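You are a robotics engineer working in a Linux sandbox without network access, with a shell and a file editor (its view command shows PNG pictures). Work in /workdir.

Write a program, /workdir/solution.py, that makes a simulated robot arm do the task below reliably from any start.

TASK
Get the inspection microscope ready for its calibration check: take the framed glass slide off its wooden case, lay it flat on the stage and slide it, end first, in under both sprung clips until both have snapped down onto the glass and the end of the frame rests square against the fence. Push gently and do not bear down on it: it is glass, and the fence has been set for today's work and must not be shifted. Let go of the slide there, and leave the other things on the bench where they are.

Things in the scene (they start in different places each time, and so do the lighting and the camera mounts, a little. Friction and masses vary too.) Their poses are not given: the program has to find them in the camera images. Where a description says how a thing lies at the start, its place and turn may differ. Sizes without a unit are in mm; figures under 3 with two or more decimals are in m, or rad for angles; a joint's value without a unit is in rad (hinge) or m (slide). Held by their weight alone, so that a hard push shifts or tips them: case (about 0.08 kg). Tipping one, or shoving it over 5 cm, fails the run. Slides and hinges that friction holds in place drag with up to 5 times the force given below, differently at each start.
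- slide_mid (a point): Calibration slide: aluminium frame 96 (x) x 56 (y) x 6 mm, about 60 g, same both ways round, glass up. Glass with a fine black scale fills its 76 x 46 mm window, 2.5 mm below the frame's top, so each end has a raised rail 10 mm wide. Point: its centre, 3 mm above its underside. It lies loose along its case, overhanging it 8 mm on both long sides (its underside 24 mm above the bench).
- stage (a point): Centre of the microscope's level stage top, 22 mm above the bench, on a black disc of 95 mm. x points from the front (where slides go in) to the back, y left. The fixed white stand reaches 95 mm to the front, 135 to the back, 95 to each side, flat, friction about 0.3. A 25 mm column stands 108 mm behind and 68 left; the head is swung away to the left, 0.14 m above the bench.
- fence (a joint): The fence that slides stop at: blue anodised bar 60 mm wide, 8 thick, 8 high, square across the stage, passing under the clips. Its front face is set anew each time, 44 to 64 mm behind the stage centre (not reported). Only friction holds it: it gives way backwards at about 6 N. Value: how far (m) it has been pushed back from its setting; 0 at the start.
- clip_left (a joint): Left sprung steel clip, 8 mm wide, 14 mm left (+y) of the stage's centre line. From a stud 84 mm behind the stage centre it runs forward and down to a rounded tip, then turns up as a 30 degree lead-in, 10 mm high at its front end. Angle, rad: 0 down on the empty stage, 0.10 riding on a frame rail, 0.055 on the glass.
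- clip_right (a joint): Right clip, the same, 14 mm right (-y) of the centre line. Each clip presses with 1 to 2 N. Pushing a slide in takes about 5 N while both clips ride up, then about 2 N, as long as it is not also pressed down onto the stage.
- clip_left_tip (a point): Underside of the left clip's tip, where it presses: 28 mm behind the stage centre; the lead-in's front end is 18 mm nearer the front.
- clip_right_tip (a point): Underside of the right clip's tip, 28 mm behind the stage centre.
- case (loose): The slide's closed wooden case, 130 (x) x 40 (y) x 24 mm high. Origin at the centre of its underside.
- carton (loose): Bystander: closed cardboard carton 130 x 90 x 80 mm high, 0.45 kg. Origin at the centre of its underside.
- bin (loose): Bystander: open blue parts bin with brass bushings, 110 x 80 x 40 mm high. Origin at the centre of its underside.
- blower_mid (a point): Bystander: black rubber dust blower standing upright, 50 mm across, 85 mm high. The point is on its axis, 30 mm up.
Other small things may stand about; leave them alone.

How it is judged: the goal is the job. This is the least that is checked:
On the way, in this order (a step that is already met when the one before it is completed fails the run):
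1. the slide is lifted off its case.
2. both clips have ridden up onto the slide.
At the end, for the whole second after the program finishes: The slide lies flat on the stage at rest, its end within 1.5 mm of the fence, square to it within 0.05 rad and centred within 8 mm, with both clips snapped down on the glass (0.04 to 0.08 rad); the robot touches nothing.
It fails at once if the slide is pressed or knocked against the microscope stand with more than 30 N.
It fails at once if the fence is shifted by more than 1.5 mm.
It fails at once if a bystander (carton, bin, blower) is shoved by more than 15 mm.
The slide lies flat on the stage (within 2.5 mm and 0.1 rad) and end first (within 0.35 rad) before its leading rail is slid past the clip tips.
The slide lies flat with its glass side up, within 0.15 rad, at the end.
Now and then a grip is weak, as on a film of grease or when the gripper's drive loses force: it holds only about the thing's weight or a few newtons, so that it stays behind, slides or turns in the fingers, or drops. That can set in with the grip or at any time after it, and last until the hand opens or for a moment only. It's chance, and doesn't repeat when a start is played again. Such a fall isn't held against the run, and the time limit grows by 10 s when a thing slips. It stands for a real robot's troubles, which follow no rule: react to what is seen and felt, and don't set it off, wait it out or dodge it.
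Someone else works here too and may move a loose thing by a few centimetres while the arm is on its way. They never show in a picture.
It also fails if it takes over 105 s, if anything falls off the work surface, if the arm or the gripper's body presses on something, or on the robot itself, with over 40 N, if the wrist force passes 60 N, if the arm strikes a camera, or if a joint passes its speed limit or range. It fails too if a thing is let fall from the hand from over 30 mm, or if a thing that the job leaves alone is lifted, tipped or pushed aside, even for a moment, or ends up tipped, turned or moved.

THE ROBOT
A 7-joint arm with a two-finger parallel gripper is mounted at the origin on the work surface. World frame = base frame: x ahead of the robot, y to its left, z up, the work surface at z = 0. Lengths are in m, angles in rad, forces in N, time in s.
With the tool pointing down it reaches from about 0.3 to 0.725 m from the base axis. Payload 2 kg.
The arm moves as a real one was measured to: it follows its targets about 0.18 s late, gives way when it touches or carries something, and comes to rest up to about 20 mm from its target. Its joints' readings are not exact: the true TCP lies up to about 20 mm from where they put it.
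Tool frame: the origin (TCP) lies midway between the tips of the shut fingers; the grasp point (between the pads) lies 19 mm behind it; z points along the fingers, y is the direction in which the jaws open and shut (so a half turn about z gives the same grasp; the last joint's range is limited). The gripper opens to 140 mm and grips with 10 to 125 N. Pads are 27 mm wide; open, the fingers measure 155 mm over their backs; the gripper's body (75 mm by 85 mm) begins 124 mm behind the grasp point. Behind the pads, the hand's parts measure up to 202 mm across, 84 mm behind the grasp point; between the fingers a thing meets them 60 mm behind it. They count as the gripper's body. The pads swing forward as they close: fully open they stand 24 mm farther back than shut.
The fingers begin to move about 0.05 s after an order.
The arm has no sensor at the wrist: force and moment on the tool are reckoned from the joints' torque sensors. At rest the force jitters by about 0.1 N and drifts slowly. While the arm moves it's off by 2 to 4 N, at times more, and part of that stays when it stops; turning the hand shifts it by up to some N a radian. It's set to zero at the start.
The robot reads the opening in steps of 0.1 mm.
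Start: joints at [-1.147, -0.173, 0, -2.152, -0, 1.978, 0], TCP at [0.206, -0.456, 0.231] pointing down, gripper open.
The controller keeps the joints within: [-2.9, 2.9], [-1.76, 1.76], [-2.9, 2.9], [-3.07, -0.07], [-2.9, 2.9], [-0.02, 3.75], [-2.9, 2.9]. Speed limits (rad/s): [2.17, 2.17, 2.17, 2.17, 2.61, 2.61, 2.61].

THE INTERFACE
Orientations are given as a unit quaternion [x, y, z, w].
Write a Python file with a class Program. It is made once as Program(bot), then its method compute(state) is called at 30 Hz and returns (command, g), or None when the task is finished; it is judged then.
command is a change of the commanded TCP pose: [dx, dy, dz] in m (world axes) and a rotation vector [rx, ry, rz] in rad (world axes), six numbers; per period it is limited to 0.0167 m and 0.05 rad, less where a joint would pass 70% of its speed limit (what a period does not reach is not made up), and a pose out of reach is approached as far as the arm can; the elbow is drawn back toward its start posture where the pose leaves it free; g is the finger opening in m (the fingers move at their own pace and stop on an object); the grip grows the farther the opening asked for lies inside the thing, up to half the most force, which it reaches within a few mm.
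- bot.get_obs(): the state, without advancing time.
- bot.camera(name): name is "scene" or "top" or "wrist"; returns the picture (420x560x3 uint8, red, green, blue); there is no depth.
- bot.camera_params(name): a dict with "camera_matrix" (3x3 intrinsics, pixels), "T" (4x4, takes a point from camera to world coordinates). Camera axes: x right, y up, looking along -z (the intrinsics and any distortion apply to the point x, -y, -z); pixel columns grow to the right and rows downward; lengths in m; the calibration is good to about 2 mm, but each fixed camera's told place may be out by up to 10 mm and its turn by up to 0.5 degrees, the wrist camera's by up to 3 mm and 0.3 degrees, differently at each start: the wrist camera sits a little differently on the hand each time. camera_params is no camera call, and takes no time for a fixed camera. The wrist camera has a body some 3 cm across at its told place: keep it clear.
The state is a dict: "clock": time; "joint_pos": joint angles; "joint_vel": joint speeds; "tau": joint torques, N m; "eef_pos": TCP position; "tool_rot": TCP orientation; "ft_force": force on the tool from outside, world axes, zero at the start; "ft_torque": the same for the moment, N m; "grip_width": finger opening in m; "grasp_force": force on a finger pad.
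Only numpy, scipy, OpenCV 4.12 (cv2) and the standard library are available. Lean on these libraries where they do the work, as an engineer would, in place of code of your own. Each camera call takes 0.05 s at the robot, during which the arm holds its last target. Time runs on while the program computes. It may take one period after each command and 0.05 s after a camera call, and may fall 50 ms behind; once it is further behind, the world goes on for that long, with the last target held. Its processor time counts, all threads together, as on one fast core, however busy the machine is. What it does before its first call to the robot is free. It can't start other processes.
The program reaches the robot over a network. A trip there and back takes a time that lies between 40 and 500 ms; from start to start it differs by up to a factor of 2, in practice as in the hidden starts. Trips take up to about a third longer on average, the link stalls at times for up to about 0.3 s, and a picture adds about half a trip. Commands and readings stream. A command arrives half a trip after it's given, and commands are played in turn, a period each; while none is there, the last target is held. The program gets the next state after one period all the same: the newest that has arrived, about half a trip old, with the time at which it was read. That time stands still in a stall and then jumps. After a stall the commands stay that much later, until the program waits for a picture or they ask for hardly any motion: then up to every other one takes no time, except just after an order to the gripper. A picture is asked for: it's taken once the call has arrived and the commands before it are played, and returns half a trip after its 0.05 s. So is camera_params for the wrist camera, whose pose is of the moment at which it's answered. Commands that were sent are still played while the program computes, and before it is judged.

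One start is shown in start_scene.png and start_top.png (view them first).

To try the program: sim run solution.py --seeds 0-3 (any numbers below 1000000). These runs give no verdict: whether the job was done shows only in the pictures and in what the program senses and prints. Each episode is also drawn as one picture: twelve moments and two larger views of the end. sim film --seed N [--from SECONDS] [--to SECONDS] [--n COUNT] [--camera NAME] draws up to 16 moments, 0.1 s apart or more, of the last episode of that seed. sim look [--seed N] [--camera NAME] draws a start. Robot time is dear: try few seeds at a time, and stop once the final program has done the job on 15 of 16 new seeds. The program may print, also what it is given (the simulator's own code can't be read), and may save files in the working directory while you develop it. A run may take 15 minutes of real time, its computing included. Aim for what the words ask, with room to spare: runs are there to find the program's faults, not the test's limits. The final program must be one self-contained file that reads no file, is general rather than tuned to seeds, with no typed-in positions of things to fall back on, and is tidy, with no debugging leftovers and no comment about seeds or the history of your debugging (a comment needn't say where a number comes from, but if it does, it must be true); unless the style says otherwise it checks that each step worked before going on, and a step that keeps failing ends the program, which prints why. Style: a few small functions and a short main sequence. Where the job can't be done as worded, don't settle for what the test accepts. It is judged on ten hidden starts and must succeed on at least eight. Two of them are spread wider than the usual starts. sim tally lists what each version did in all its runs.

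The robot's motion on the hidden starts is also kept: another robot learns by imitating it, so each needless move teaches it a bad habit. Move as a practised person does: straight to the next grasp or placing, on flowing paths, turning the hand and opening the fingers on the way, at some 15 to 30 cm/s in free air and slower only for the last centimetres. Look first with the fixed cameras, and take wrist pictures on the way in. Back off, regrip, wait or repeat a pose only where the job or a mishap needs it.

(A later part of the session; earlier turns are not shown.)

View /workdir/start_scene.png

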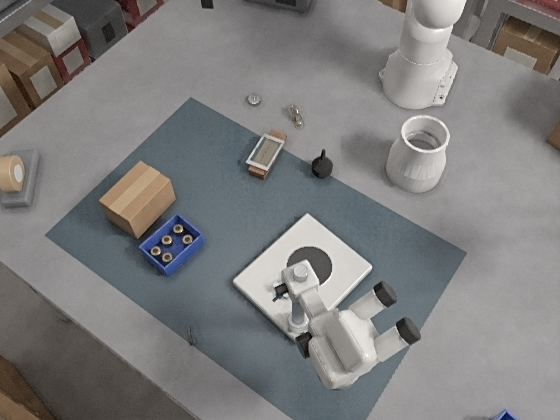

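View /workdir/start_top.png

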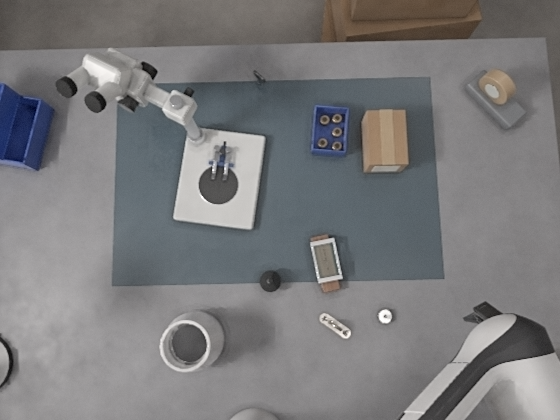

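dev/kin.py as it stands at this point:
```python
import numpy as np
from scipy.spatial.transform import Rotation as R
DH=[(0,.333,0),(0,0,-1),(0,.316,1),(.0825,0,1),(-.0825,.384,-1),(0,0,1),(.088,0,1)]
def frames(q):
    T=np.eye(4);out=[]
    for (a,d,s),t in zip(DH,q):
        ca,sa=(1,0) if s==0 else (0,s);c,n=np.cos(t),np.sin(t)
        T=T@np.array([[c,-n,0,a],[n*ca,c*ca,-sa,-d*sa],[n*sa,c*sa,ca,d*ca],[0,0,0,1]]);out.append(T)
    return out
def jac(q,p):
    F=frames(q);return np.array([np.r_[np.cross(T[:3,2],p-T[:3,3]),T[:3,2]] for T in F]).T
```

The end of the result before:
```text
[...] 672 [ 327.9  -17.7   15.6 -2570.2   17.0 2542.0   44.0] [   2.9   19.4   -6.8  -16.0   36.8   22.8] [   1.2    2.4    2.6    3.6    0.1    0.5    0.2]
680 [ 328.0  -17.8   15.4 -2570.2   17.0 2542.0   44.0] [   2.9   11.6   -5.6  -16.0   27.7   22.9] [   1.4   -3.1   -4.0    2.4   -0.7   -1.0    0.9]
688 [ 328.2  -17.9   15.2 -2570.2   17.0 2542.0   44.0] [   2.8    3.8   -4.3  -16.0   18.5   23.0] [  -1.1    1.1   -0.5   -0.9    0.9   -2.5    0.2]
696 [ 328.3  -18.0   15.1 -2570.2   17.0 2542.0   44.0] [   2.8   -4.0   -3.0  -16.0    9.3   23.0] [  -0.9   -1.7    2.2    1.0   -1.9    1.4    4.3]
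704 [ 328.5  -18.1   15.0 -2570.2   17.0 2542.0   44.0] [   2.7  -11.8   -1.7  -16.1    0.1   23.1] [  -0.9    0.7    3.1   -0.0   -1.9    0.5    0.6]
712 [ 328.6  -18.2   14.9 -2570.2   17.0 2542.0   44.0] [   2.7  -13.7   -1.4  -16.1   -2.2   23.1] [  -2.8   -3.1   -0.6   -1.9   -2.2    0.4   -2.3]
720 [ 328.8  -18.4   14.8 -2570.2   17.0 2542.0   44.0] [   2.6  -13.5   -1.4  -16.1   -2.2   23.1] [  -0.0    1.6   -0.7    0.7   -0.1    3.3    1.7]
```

```bash
cd /workdir; cat > dev/a3.py <<'E'
import sys;sys.path.insert(0,'dev')
from kin import *
import pickle
np.set_printoptions(precision=1,suppress=True,linewidth=220,formatter={'float':lambda x:'%6.2f'%x})
log,pics=pickle.load(open('data/p1.pkl','rb'))
Kq=np.diag([40,30,50,25,35,25,10.])
for i,(st,p,q,g) in enumerate(log):
    if i%12==0 and (i>270 or i in(72,120,216)):
        p,q=log[i-9][1:3]
        qq=st['joint_pos'];T=frames(qq)[-1]
        J=jac(qq,st['eef_pos']);e=np.r_[p-st['eef_pos'],(R.from_quat(q)*R.from_quat(st['tool_rot']).inv()).as_rotvec()]
        Jf=jac(qq,T[:3,3]+.107*T[:3,2]);o=[]
        for kx in(400,750):
            K=Kq+Jf.T@np.diag([kx]*3+[15]*3)@Jf
            o.append(np.linalg.pinv(J@np.linalg.inv(K))@e)
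            if i==600: print(np.linalg.inv(J@np.linalg.inv(K)@J.T), np.linalg.inv((J@np.linalg.inv(K)@J.T)[:3,:3]))
        print(i,*o,np.round(st['joint_vel']*100).astype(int))
E
python3 dev/a3.py
```

```text
72 [  0.42  -0.08   0.32   1.52  -0.95   0.63  -0.38] [  0.45  -0.30   0.35   2.33  -0.95   0.91  -0.38] [ 1  0 -1  0  0  0  0]
120 [  0.66  -1.30   0.42   0.55  -0.90   0.73  -0.12] [  0.97  -1.93   0.67   0.97  -0.88   0.80  -0.13] [ 4  0 -4  0  0  0  0]
216 [ -0.01  -0.43  -0.09   1.30   0.31   0.41   0.44] [  0.17  -0.82   0.03   2.11   0.33   0.62   0.44] [ 3  0 -5  0  0  0  0]
276 [  0.21  -0.19   0.25   0.15  -0.62   0.70   0.48] [  0.50  -0.16   0.48   0.19  -0.62   0.72   0.48] [ 7  0 -7  0 -1  0  1]
288 [  0.14  -0.01   0.20   0.45  -0.64   0.74   0.48] [  0.40   0.04   0.40   0.65  -0.64   0.80   0.48] [ 3  0 -3  0 -1  0  1]
300 [  0.17   0.48   0.22   1.34  -0.65   0.74   0.49] [  0.44   0.55   0.44   2.04  -0.65   0.96   0.49] [ 5  0 -5  0 -2  1  1]
312 [  0.15   0.71   0.20   1.82  -0.65   0.71   0.49] [  0.41   0.77   0.41   2.78  -0.65   1.02   0.49] [ 4  3 -4  4 -1  0  1]
324 [  0.16   0.67   0.20   1.84  -0.66   0.63   0.49] [  0.43   0.70   0.42   2.82  -0.66   0.94   0.49] [ 4  3 -4  4 -1  0  1]
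336 [  0.16   0.66   0.19   1.84  -0.67   0.54   0.49] [  0.43   0.67   0.40   2.83  -0.67   0.85   0.49] [ 3  3 -3  4 -1  0  0]
348 [  0.17   0.64   0.18   1.82  -0.67   0.44   0.49] [  0.44   0.63   0.40   2.81  -0.67   0.75   0.49] [ 3  3 -3  3 -1  0  0]
360 [  0.16   0.66   0.17   1.92  -0.68   0.36   0.49] [  0.43   0.62   0.38   2.95  -0.68   0.68   0.50] [ 2  3 -2  4  0  0  0]
372 [  0.16   0.65   0.16   1.94  -0.69   0.25   0.50] [  0.43   0.59   0.37   3.00  -0.69   0.58   0.50] [ 2  3 -2  4  0  0  0]
384 [  0.19   0.42   0.17   1.59  -0.68   0.14   0.50] [  0.47   0.31   0.39   2.48  -0.68   0.41   0.50] [ 2  1 -1  1  0  0  0]
396 [  0.18   0.45   0.16   1.59  -0.68   0.11   0.50] [  0.46   0.34   0.38   2.48  -0.68   0.38   0.50] [ 1  1 -1  1  0  0  0]
408 [  0.18   0.45   0.16   1.60  -0.68   0.08   0.50] [  0.46   0.34   0.38   2.50  -0.68   0.35   0.50] [ 1  1 -1  1  0  0  0]
420 [  0.18   0.45   0.15   1.60  -0.68   0.05   0.50] [  0.46   0.32   0.37   2.49  -0.68   0.32   0.50] [ 1  1 -1  1  0  0  0]
432 [  0.18   0.45   0.15   1.63  -0.69   0.03   0.50] [  0.45   0.32   0.37   2.55  -0.69   0.31   0.50] [ 1  1 -1  1  0  0  0]
444 [  0.18   0.44   0.15   1.61  -0.69  -0.00   0.50] [  0.45   0.30   0.36   2.51  -0.69   0.27   0.50] [ 1  1 -1  1  0  0  0]
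456 [  0.18   0.44   0.14   1.60  -0.69  -0.04   0.49] [  0.45   0.29   0.36   2.50  -0.69   0.24   0.49] [ 1  1 -1  1  0  0  0]
468 [  0.19   0.40   0.15   1.52  -0.69  -0.07   0.49] [  0.46   0.25   0.36   2.39  -0.69   0.19   0.49] [1 1 0 1 0 0 0]
480 [  0.18   0.35   0.14   1.46  -0.69  -0.08   0.49] [  0.46   0.19   0.36   2.29  -0.68   0.17   0.49] [0 0 0 0 0 0 0]
492 [  0.30  -1.25   0.24  -1.84  -0.60  -0.34   0.49] [  0.66  -1.53   0.53  -2.74  -0.60  -0.64   0.49] [ 1 -1  0 -7  0  0  0]
504 [  0.26  -2.79   0.23  -1.84  -0.47   0.26   0.47] [  0.59  -3.64   0.49  -2.65  -0.47  -0.06   0.47] [  1 -16   0 -18   0   0   1]
516 [  0.15  -1.47   0.17  -0.44  -0.45   0.53   0.47] [  0.41  -1.94   0.37  -0.60  -0.45   0.44   0.47] [ 0 -1  0 -1  0  0  0]
528 [  0.20  -1.11   0.20  -0.62  -0.46   0.61   0.46] [  0.49  -1.36   0.43  -0.93  -0.46   0.49   0.46] [ 0  0 -1 -1  0  0  0]
540 [  0.20  -0.36   0.21  -0.63  -0.48   0.73   0.46] [  0.49  -0.25   0.44  -1.04  -0.48   0.61   0.46] [ 0  0  0 -2  0  3  0]
552 [  0.21   0.41   0.21  -0.64  -0.49   0.73   0.46] [  0.49   0.88   0.44  -1.14  -0.49   0.61   0.46] [ 1  0  0 -2  0  3  0]
564 [  0.20   0.96   0.21  -0.69  -0.51   0.74   0.46] [  0.49   1.69   0.44  -1.29  -0.51   0.61   0.46] [ 1  3  0 -1  0  4  0]
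576 [  0.21   0.78   0.21  -0.57  -0.52   0.72   0.47] [  0.50   1.40   0.44  -1.07  -0.53   0.61   0.47] [ 0  3  0 -1  0  4  0]
588 [  0.21   0.82   0.21  -0.59  -0.54   0.73   0.47] [  0.51   1.46   0.44  -1.12  -0.54   0.61   0.47] [0 3 0 0 0 3 0]
[[841.44  99.52 -97.02 -41.20 258.16   8.68]
 [ 99.52 594.86 -36.92 -171.87  34.74 -17.89]
 [-97.02 -36.92 786.08 -22.85  62.66   0.50]
 [-41.20 -171.87 -22.85 176.99   8.96  15.66]
 [258.16  34.74  62.66   8.96 144.71   6.47]
 [  8.68 -17.89   0.50  15.66   6.47  24.59]] [[362.18 -18.46 -217.47]
 [-18.46 414.03 -78.33]
 [-217.47 -78.33 754.90]]
[[1191.44  99.52 -97.02 -41.20 343.50   9.18]
 [ 99.52 944.86 -36.92 -257.22  34.74 -16.66]
 [-97.02 -36.92 1136.08 -23.36  61.42   0.50]
 [-41.20 -257.22 -23.36 197.80   8.96  15.36]
 [343.50  34.74  61.42   8.96 165.53   6.60]
 [  9.18 -16.66   0.50  15.36   6.60  24.59]] [[460.48 -51.09 -232.58]
 [-51.09 597.23 -84.85]
 [-232.58 -84.85 1109.68]]
600 [  0.22   0.85   0.20  -0.60  -0.55   0.73   0.47] [  0.51   1.50   0.43  -1.14  -0.56   0.60   0.47] [ 0  3  0 -1  0  3  0]
612 [  0.22   0.87   0.20  -0.61  -0.56   0.73   0.47] [  0.51   1.53   0.43  -1.16  -0.57   0.60   0.47] [ 0  3  0 -1  0  4  0]
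624 [  0.22   1.16   0.19  -0.79  -0.56   0.76   0.43] [  0.50   1.99   0.42  -1.48  -0.57   0.60   0.43] [ 0  0  0  0 -1  0  1]
636 [  0.24   2.36   0.20  -1.53  -0.57   0.92   0.40] [  0.51   3.94   0.42  -2.83  -0.58   0.61   0.40] [0 0 0 0 0 0 1]
648 [  0.23   3.46   0.20  -2.18  -0.56   1.05   0.34] [  0.48   5.70   0.40  -4.02  -0.56   0.61   0.34] [0 0 0 0 0 0 1]
660 [  0.23   3.46   0.20  -2.18  -0.56   1.04   0.33] [  0.48   5.70   0.39  -4.02  -0.56   0.61   0.33] [0 0 0 0 0 0 0]
672 [  0.23   2.76   0.20  -1.74  -0.56   0.94   0.33] [  0.47   4.56   0.39  -3.22  -0.56   0.59   0.33] [0 0 0 0 0 0 0]
684 [  0.23   1.55   0.20  -0.99  -0.56   0.76   0.33] [  0.47   2.61   0.39  -1.85  -0.56   0.56   0.33] [0 0 0 0 0 0 0]
696 [  0.22   0.36   0.19  -0.25  -0.56   0.58   0.33] [  0.46   0.69   0.38  -0.51  -0.56   0.51   0.33] [0 0 0 0 0 0 0]
708 [  0.22  -0.82   0.19   0.49  -0.56   0.39   0.34] [  0.45  -1.23   0.38   0.84  -0.56   0.47   0.34] [0 0 0 0 0 0 0]
720 [  0.21  -1.50   0.18   0.91  -0.56   0.28   0.34] [  0.44  -2.33   0.37   1.60  -0.57   0.44   0.34] [0 0 0 0 0 0 0]
```

```bash
cd /workdir; cat > dev/z.py <<'E'
import numpy as np,pickle,cv2
log,pics=pickle.load(open('data/p1.pkl','rb'))
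Z=lambda im,x,y,w,h,k:cv2.resize(im[y:y+h,x:x+w],None,fx=k,fy=k,interpolation=cv2.INTER_CUBIC)
a=np.hstack([Z(pics[5][1],190,165,160,160,5),Z(pics[9][1],170,195,160,160,5)])
b=np.hstack([Z(pics[1][1],110,215,80,80,10),Z(pics[1][1],360,215,80,80,10)])
cv2.imwrite('m1.png',np.vstack([a,b])[...,::-1])
E
python3 dev/z.py
```

View /workdir/m1.png

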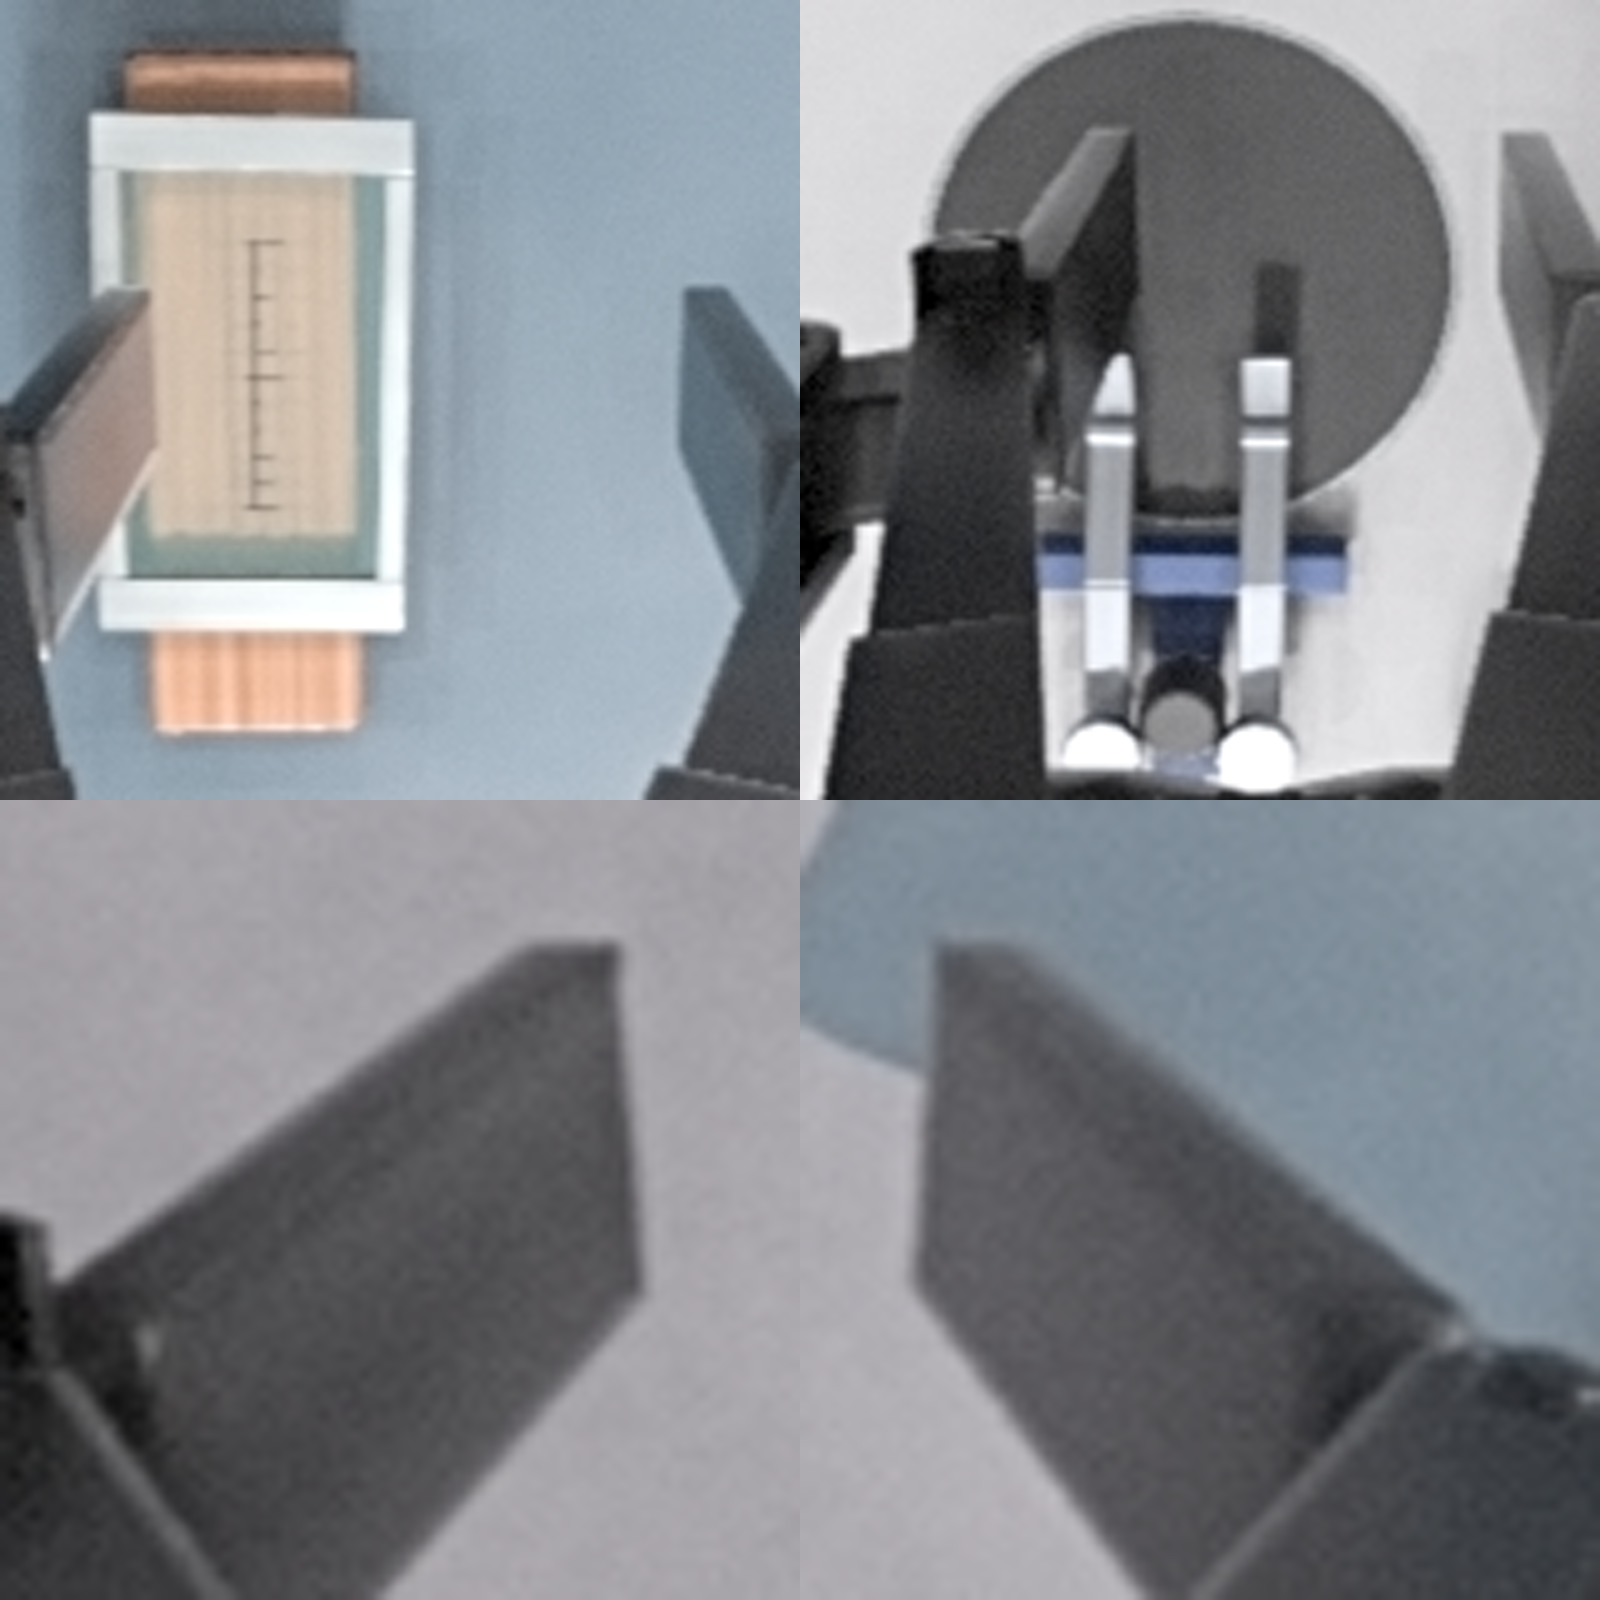

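```bash
cd /workdir; cat > dev/vis.py <<'E'
import numpy as np, cv2
from scipy.optimize import least_squares
from scipy.spatial.transform import Rotation
inv=np.linalg.inv
def pose(x=0.,y=0.,z=0.,turn=(0,0,0)):
    T=np.eye(4);T[:3,:3]=cv2.Rodrigues(np.array(turn,float))[0];T[:3,3]=x,y,z;return T
def hand(st):
    T=np.eye(4);T[:3,:3]=Rotation.from_quat(st['tool_rot']).as_matrix();T[:3,3]=st['eef_pos'];return T
def apply(T,p): return p@T[:3,:3].T+T[:3,3]
def line(a,b,dark,wall=0.,step=.002):
    a,b=np.array(a,float),np.array(b,float);L=np.linalg.norm(b-a);p=np.linspace(a,b,max(3,int(L/step)))
    return np.c_[p,np.tile(np.r_[(b-a)/L,dark,wall],(len(p),1))]
class View:
    def __init__(s,img,K,T):
        s.img=img;s.grey=img.min(2).astype(np.float32);s.K=K;s.T=T;s.P=K@np.diag([1.,-1,-1])@inv(T)[:3];s.hidden=np.zeros(img.shape[:2],np.uint8)
    def project(s,p):
        h=p@s.P[:,:3].T+s.P[:,3];return h[:,:2]/h[:,2:]
def fit(v,T0,E,sigma,reaches,dbg=None):
    x=np.zeros(6);sigma=np.array(sigma)
    at=lambda x:T0@pose(*x[:3],x[3:])
    for reach in reaches:
        T=at(x);eye=apply(inv(T),v.T[:3,3]);p=E[:,:3].copy()
        wall=E[:,9]*(((eye-p)*E[:,6:9]).sum(1)>0)
        p[:,2]-=wall/2
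        uv=v.project(apply(T,p));t=v.project(apply(T,p+1e-3*E[:,3:6]))-uv
        n=t[:,::-1]*[1,-1]/np.linalg.norm(t,axis=1)[:,None]
        n*=np.sign(((v.project(apply(T,p+1e-3*E[:,6:9]))-uv)*n).sum(1))[:,None]
        blur=abs(((v.project(apply(T,E[:,:3]))-uv)*n).sum(1))
        o=np.arange(-reach-1,reach+1.01,.25);g=(uv[:,None]+o[:,None]*n[:,None]).astype(np.float32)
        prof=cv2.remap(v.grey,g,None,cv2.INTER_CUBIC);hid=cv2.remap(v.hidden,g,None,cv2.INTER_NEAREST,borderValue=1)[:,len(o)//2]>0
        d=prof[:,:-6]-prof[:,6:];k=d[:,1:-1].argmax(1)+1;i=np.arange(len(k))
        a,b,c=d[i,k-1],d[i,k],d[i,k+1]
        ok=~hid&(b>6)&(b>=a)&(b>=c)
        off=o[k+3]+.125*(a-c)/np.minimum(a-2*b+c,-1e-6)
        tgt=uv+off[:,None]*n;w=1/(1+(blur/.25)**2)**.5
        res=lambda x:((v.project(apply(at(x),p))-tgt)*n).sum(1)
        sc=.15*reach
        x=least_squares(lambda x:np.r_[np.arcsinh((res(x)*w)[ok]/sc*2)*sc/2,.5*x/sigma],x,x_scale=[1e-3]*3+[1e-2]*3,method='lm',xtol=1e-3,ftol=1e-3).x
    r=res(x)
    if dbg is not None: dbg.update(r=r,ok=ok,tgt=tgt,hid=hid,uv=v.project(apply(at(x),p)),b=b)
    return at(x),(ok&(abs(r)<.7+blur)).sum()/max((~hid).sum(),1)
def pad_edges(w,z):
    return [e for s in(1,-1) for e in(line((-.011,s*w/2,z),(.011,s*w/2,z),(0,s,0),step=.001),
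       line((-.0135,s*(w/2+.0015),z),(-.0135,s*(w/2+.005),z),(1,0,0),step=.0007),
       line((.0135,s*w/2,z-.002),(.0135,s*w/2,z-.03),(0,s,0)))]
def slide_edges():
    return [e for s in(1,-1) for e in(line((-.046,s*.028,.003),(.046,s*.028,.003),(0,s,0),.006),line((-.036,s*.023,.003),(.036,s*.023,.003),(0,-s,0),.0025),
       line((s*.048,-.026,.003),(s*.048,.026,.003),(s,0,0),.006),line((s*.038,-.021,.003),(s*.038,.021,.003),(-s,0,0),.0025))]
def disc(r=.0475):
    a=np.linspace(0,2*np.pi,100,endpoint=False);c,s,o=np.cos(a),np.sin(a),0*a
    return np.c_[r*c,r*s,o,-s,c,o,-c,-s,o,o]
def stage_edges(z=-.003):
    return [disc(),line((-.095,-.085,z),(-.095,.085,z),(-1,0,0),.018,.003),line((-.085,.095,z),(.07,.095,z),(0,1,0),.018,.003),line((-.085,-.095,z),(.12,-.095,z),(0,-1,0),.018,.003)]
def tipz(w): return -.024*((w+.014)/.154)**2.2
def mask(v,H,w):
    z=tipz(w)
    for s in(1,-1):
        for rings in([(.015,w/2-.001,w/2+.010,z+.001),(.015,w/2-.001,w/2+.010,z-.066)],
                     [(.019,w/2+.001,w/2+.03,z-.06),(.021,.009,.03,-.15)],
                     [(.016,w/2+.01,w/2+.04,z-.06),(.016,w/2+.02,w/2+.06,z-.11),(.02,.02,.06,-.15)]):
            p=np.array([(a*x,s*y,zz) for x,y0,y1,zz in rings for a in(1,-1) for y in(y0,y1)])
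            cv2.fillConvexPoly(v.hidden,cv2.convexHull(v.project(apply(H,p)).round().astype(np.int32)),1)
    v.hidden[345:]=1
def draw(v,ds,box=(120,130,320,240),k=3):
    im=v.img.copy();im[v.hidden>0,0]+=40
    x,y,w,h=box;im=cv2.resize(im[y:y+h,x:x+w],None,fx=k,fy=k,interpolation=cv2.INTER_CUBIC)
    for d in ds:
      for u,ok,r,hid in zip(d['uv'],d['ok'],d['r'],d['hid']):
        if not hid: cv2.circle(im,tuple((((u-[x,y]+.5)*k-.5)*16).round().astype(int).tolist()),16,(0,255,0) if ok and abs(r)<.7 else (255,0,0),-1,cv2.LINE_AA,4)
    return im[...,::-1]
def groups(Es,d):
    i=0;o=[]
    for e in Es:
        m=d['ok'][i:i+len(e)];o.append(np.median(d['r'][i:i+len(e)][m]) if m.sum()>1 else np.nan);i+=len(e)
    return np.array(o)
def six(T): return np.r_[T[:3,3],cv2.Rodrigues(T[:3,:3])[0].ravel()]*1e3
E
cat > dev/a4.py <<'E'
import sys;sys.path.insert(0,'dev')
from vis import *
import pickle,glob,time
np.set_printoptions(precision=2,suppress=True,linewidth=200)
for f in sorted(glob.glob('data/p0*'))[::-1]:
    d=pickle.load(open(f,'rb'));K=d['wrist_p']['camera_matrix'];M=inv(hand(d['st']))@d['wrist_p']['T']
    Es=pad_edges(.13993,-.024);g={}
    T,q=fit(View(d['wrist'],K,M),np.eye(4),np.vstack(Es),[.003]*3+[.003,.003,.004],(7,3,1.5),g);print(six(T),q,groups(Es,g))
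M=inv(T)@M
log,pics=pickle.load(open('data/p1.pkl','rb'))
for n,im,a,b,k in pics[1:11]:
    w=b['grip_width'];Es=pad_edges(w,0);g={}
    T,q=fit(View(im,K,M),pose(0,0,tipz(w)),np.vstack(Es),[.003]*3+[.003,.003,.004],(4,2,1.5),g);print(w,tipz(w),six(T),q,groups(Es,g))
ims=[]
for i,(n,im,a,b,k) in enumerate(pics[2:11]):
    H=hand(b);v=View(im,K,H@M);mask(v,H,b['grip_width']);g={}
    Es=slide_edges() if i<4 else stage_edges();t=time.process_time()
    best=None
    for dx in(-.02,-.01,0,.01,.02):
      for dy in(-.03,-.02,-.01,0,.01,.02):
        T0=pose(.4725+dx,-.26+dy,.027) if i<4 else pose(.4675+dx,.165+dy,.022,(0,0,.278));g={}
        T,q=fit(v,T0,np.vstack(Es),[.03]*3+[.02,.02,.2],(8,4,2,1.5),g)
        if best is None or q>best[1]:best=T,q,g
    T,q,g=best
    print(six(T),'%.2f'%q,groups(Es,g),six(H)[:3],(time.process_time()-t)/30,'tip',apply(inv(T)@H,np.array([0,0,tipz(b['grip_width'])]))*1e3)
    ims.append(draw(v,[g],k=2))
cv2.imwrite('m1.png',np.vstack([np.hstack(ims[i:i+3]) for i in(0,3,6)]))
E
python3 dev/a4.py
```

View /workdir/m1.png

```text
[ 0.04 -0.   -4.37 -1.2  -0.12 -2.3 ] 0.875 [-0.02   nan  0.04  0.04   nan -0.05]
[-0.34  2.77 -3.83 -0.54  0.03 -1.51] 0.875 [-0.03 -1.42  0.01  0.02   nan -0.03]
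0.139932 -0.023976691890875677 [  0.     0.01 -24.03  -0.15   0.09  -0.36] 0.875 [-0.   -1.27 -0.03 -0.02   nan -0.04]
0.139932 -0.023976691890875677 [ -0.77   0.3  -24.37   0.89   0.05   3.09] 0.85 [ 0.08   nan -0.04 -0.02   nan  0.04]
0.08004 -0.00810874084985606 [-0.95  0.08 -6.17  1.4   0.04  2.62] 0.8974358974358975 [ 0.1    nan -0.34 -0.09   nan  0.2 ]
0.08004 -0.00810874084985606 [-0.83  0.12 -6.79  0.6  -0.07  1.87] 0.6923076923076923 [ 1.38   nan -0.32 -0.05   nan  0.06]
0.08004 -0.00810874084985606 [-1.08  0.1  -6.3   1.46 -0.02  3.05] 0.8846153846153846 [ 0.08   nan -0.18 -0.1    nan  0.09]
0.056027999999999994 -0.0042390002934361804 [-0.34 -0.08 -3.43 -0.39  0.12 -0.95] 0.8846153846153846 [ 0.01 -1.46 -0.04  0.06 -1.72 -0.15]
0.056027999999999994 -0.0042390002934361804 [ 0.5   0.07 -4.48 -0.03  0.21  0.07] 0.8076923076923077 [ 0.12 -0.05 -0.18  0.05 -0.24 -0.57]
0.056027999999999994 -0.0042390002934361804 [-0.1   0.01 -3.33 -0.73  0.17 -0.43] 0.8461538461538461 [-0.01 -1.2  -0.01  0.1  -1.42 -0.3 ]
0.056027999999999994 -0.0042390002934361804 [ 1.23 -0.05 -3.17 -0.13  0.24 -0.23] 0.8333333333333334 [ 0.09 -0.78 -0.75  0.04 -0.17 -0.63]
0.056027999999999994 -0.0042390002934361804 [-0.41  0.07 -2.27 -0.64  0.01 -0.59] 0.8461538461538461 [-0.     nan -0.01  0.08   nan -0.05]
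[ 491.88 -283.68   30.09  -12.58   -1.6   -19.87] 0.99 [ 0.01  0.11  0.11  0.37 -0.12 -0.06  0.43  0.4 ] [ 463.78 -253.29  138.63] 0.026382844533333328 tip [-28.34  27.78 132.92]
[ 484.57 -289.13   31.82   -6.83   -1.99  -40.59] 1.00 [-0.05 -0.12  0.08  0.4   0.01  0.05  0.53  0.22] [ 466.04 -254.08  138.3 ] 0.023059230866666672 tip [-19.66  33.37 114.85]
[ 484.25 -286.91   17.08  -11.92   -0.73  -40.83] 1.00 [ 0.02  0.14  0.08  0.79 -0.03  0.09  0.48  0.12] [ 470.04 -256.43   70.67] 0.026753956466666666 tip [-15.32  28.97  62.05]
[ 484.74 -287.06   31.99  -16.71   -5.63  -41.31] 1.00 [0.08 0.2  0.03 0.6  0.06 0.22 0.75 0.26] [ 470.09 -256.9    66.6 ] 0.02604720929999999 tip [-15.55  28.66  43.3 ]
[486.85 154.4   25.04   2.36 -17.18 266.52] 0.97 [-0.02 -0.5   0.07  0.1 ] [415.27 146.68 136.83] 0.03090522913333332 tip [-69.03  11.43 117.24]
[489.89 145.95  25.83   4.7  -17.08 258.86] 0.97 [-0.   -0.47  0.13  0.15] [414.96 150.94 139.59] 0.025680128900000022 tip [-69.07  24.25 119.16]
[488.63 147.63  25.1    8.88 -23.56 261.99] 0.96 [-0.   -0.92  0.07  0.09] [415.34 151.28  60.48] 0.016949763299999976 tip [-68.79  22.69  41.18]
[488.2  147.56  24.82   6.89 -32.28 260.51] 0.93 [-0.09 -0.15  0.18  0.06] [457.25 163.37  59.46] 0.018556403566666664 tip [-24.56  23.29  39.64]
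[488.26 148.8   23.39   5.64  -4.51 265.34] 0.94 [-0.05 -1.34  0.05  0.01] [416.63 151.15  25.23] 0.018845126533333336 tip [-68.42  21.04   6.33]
```

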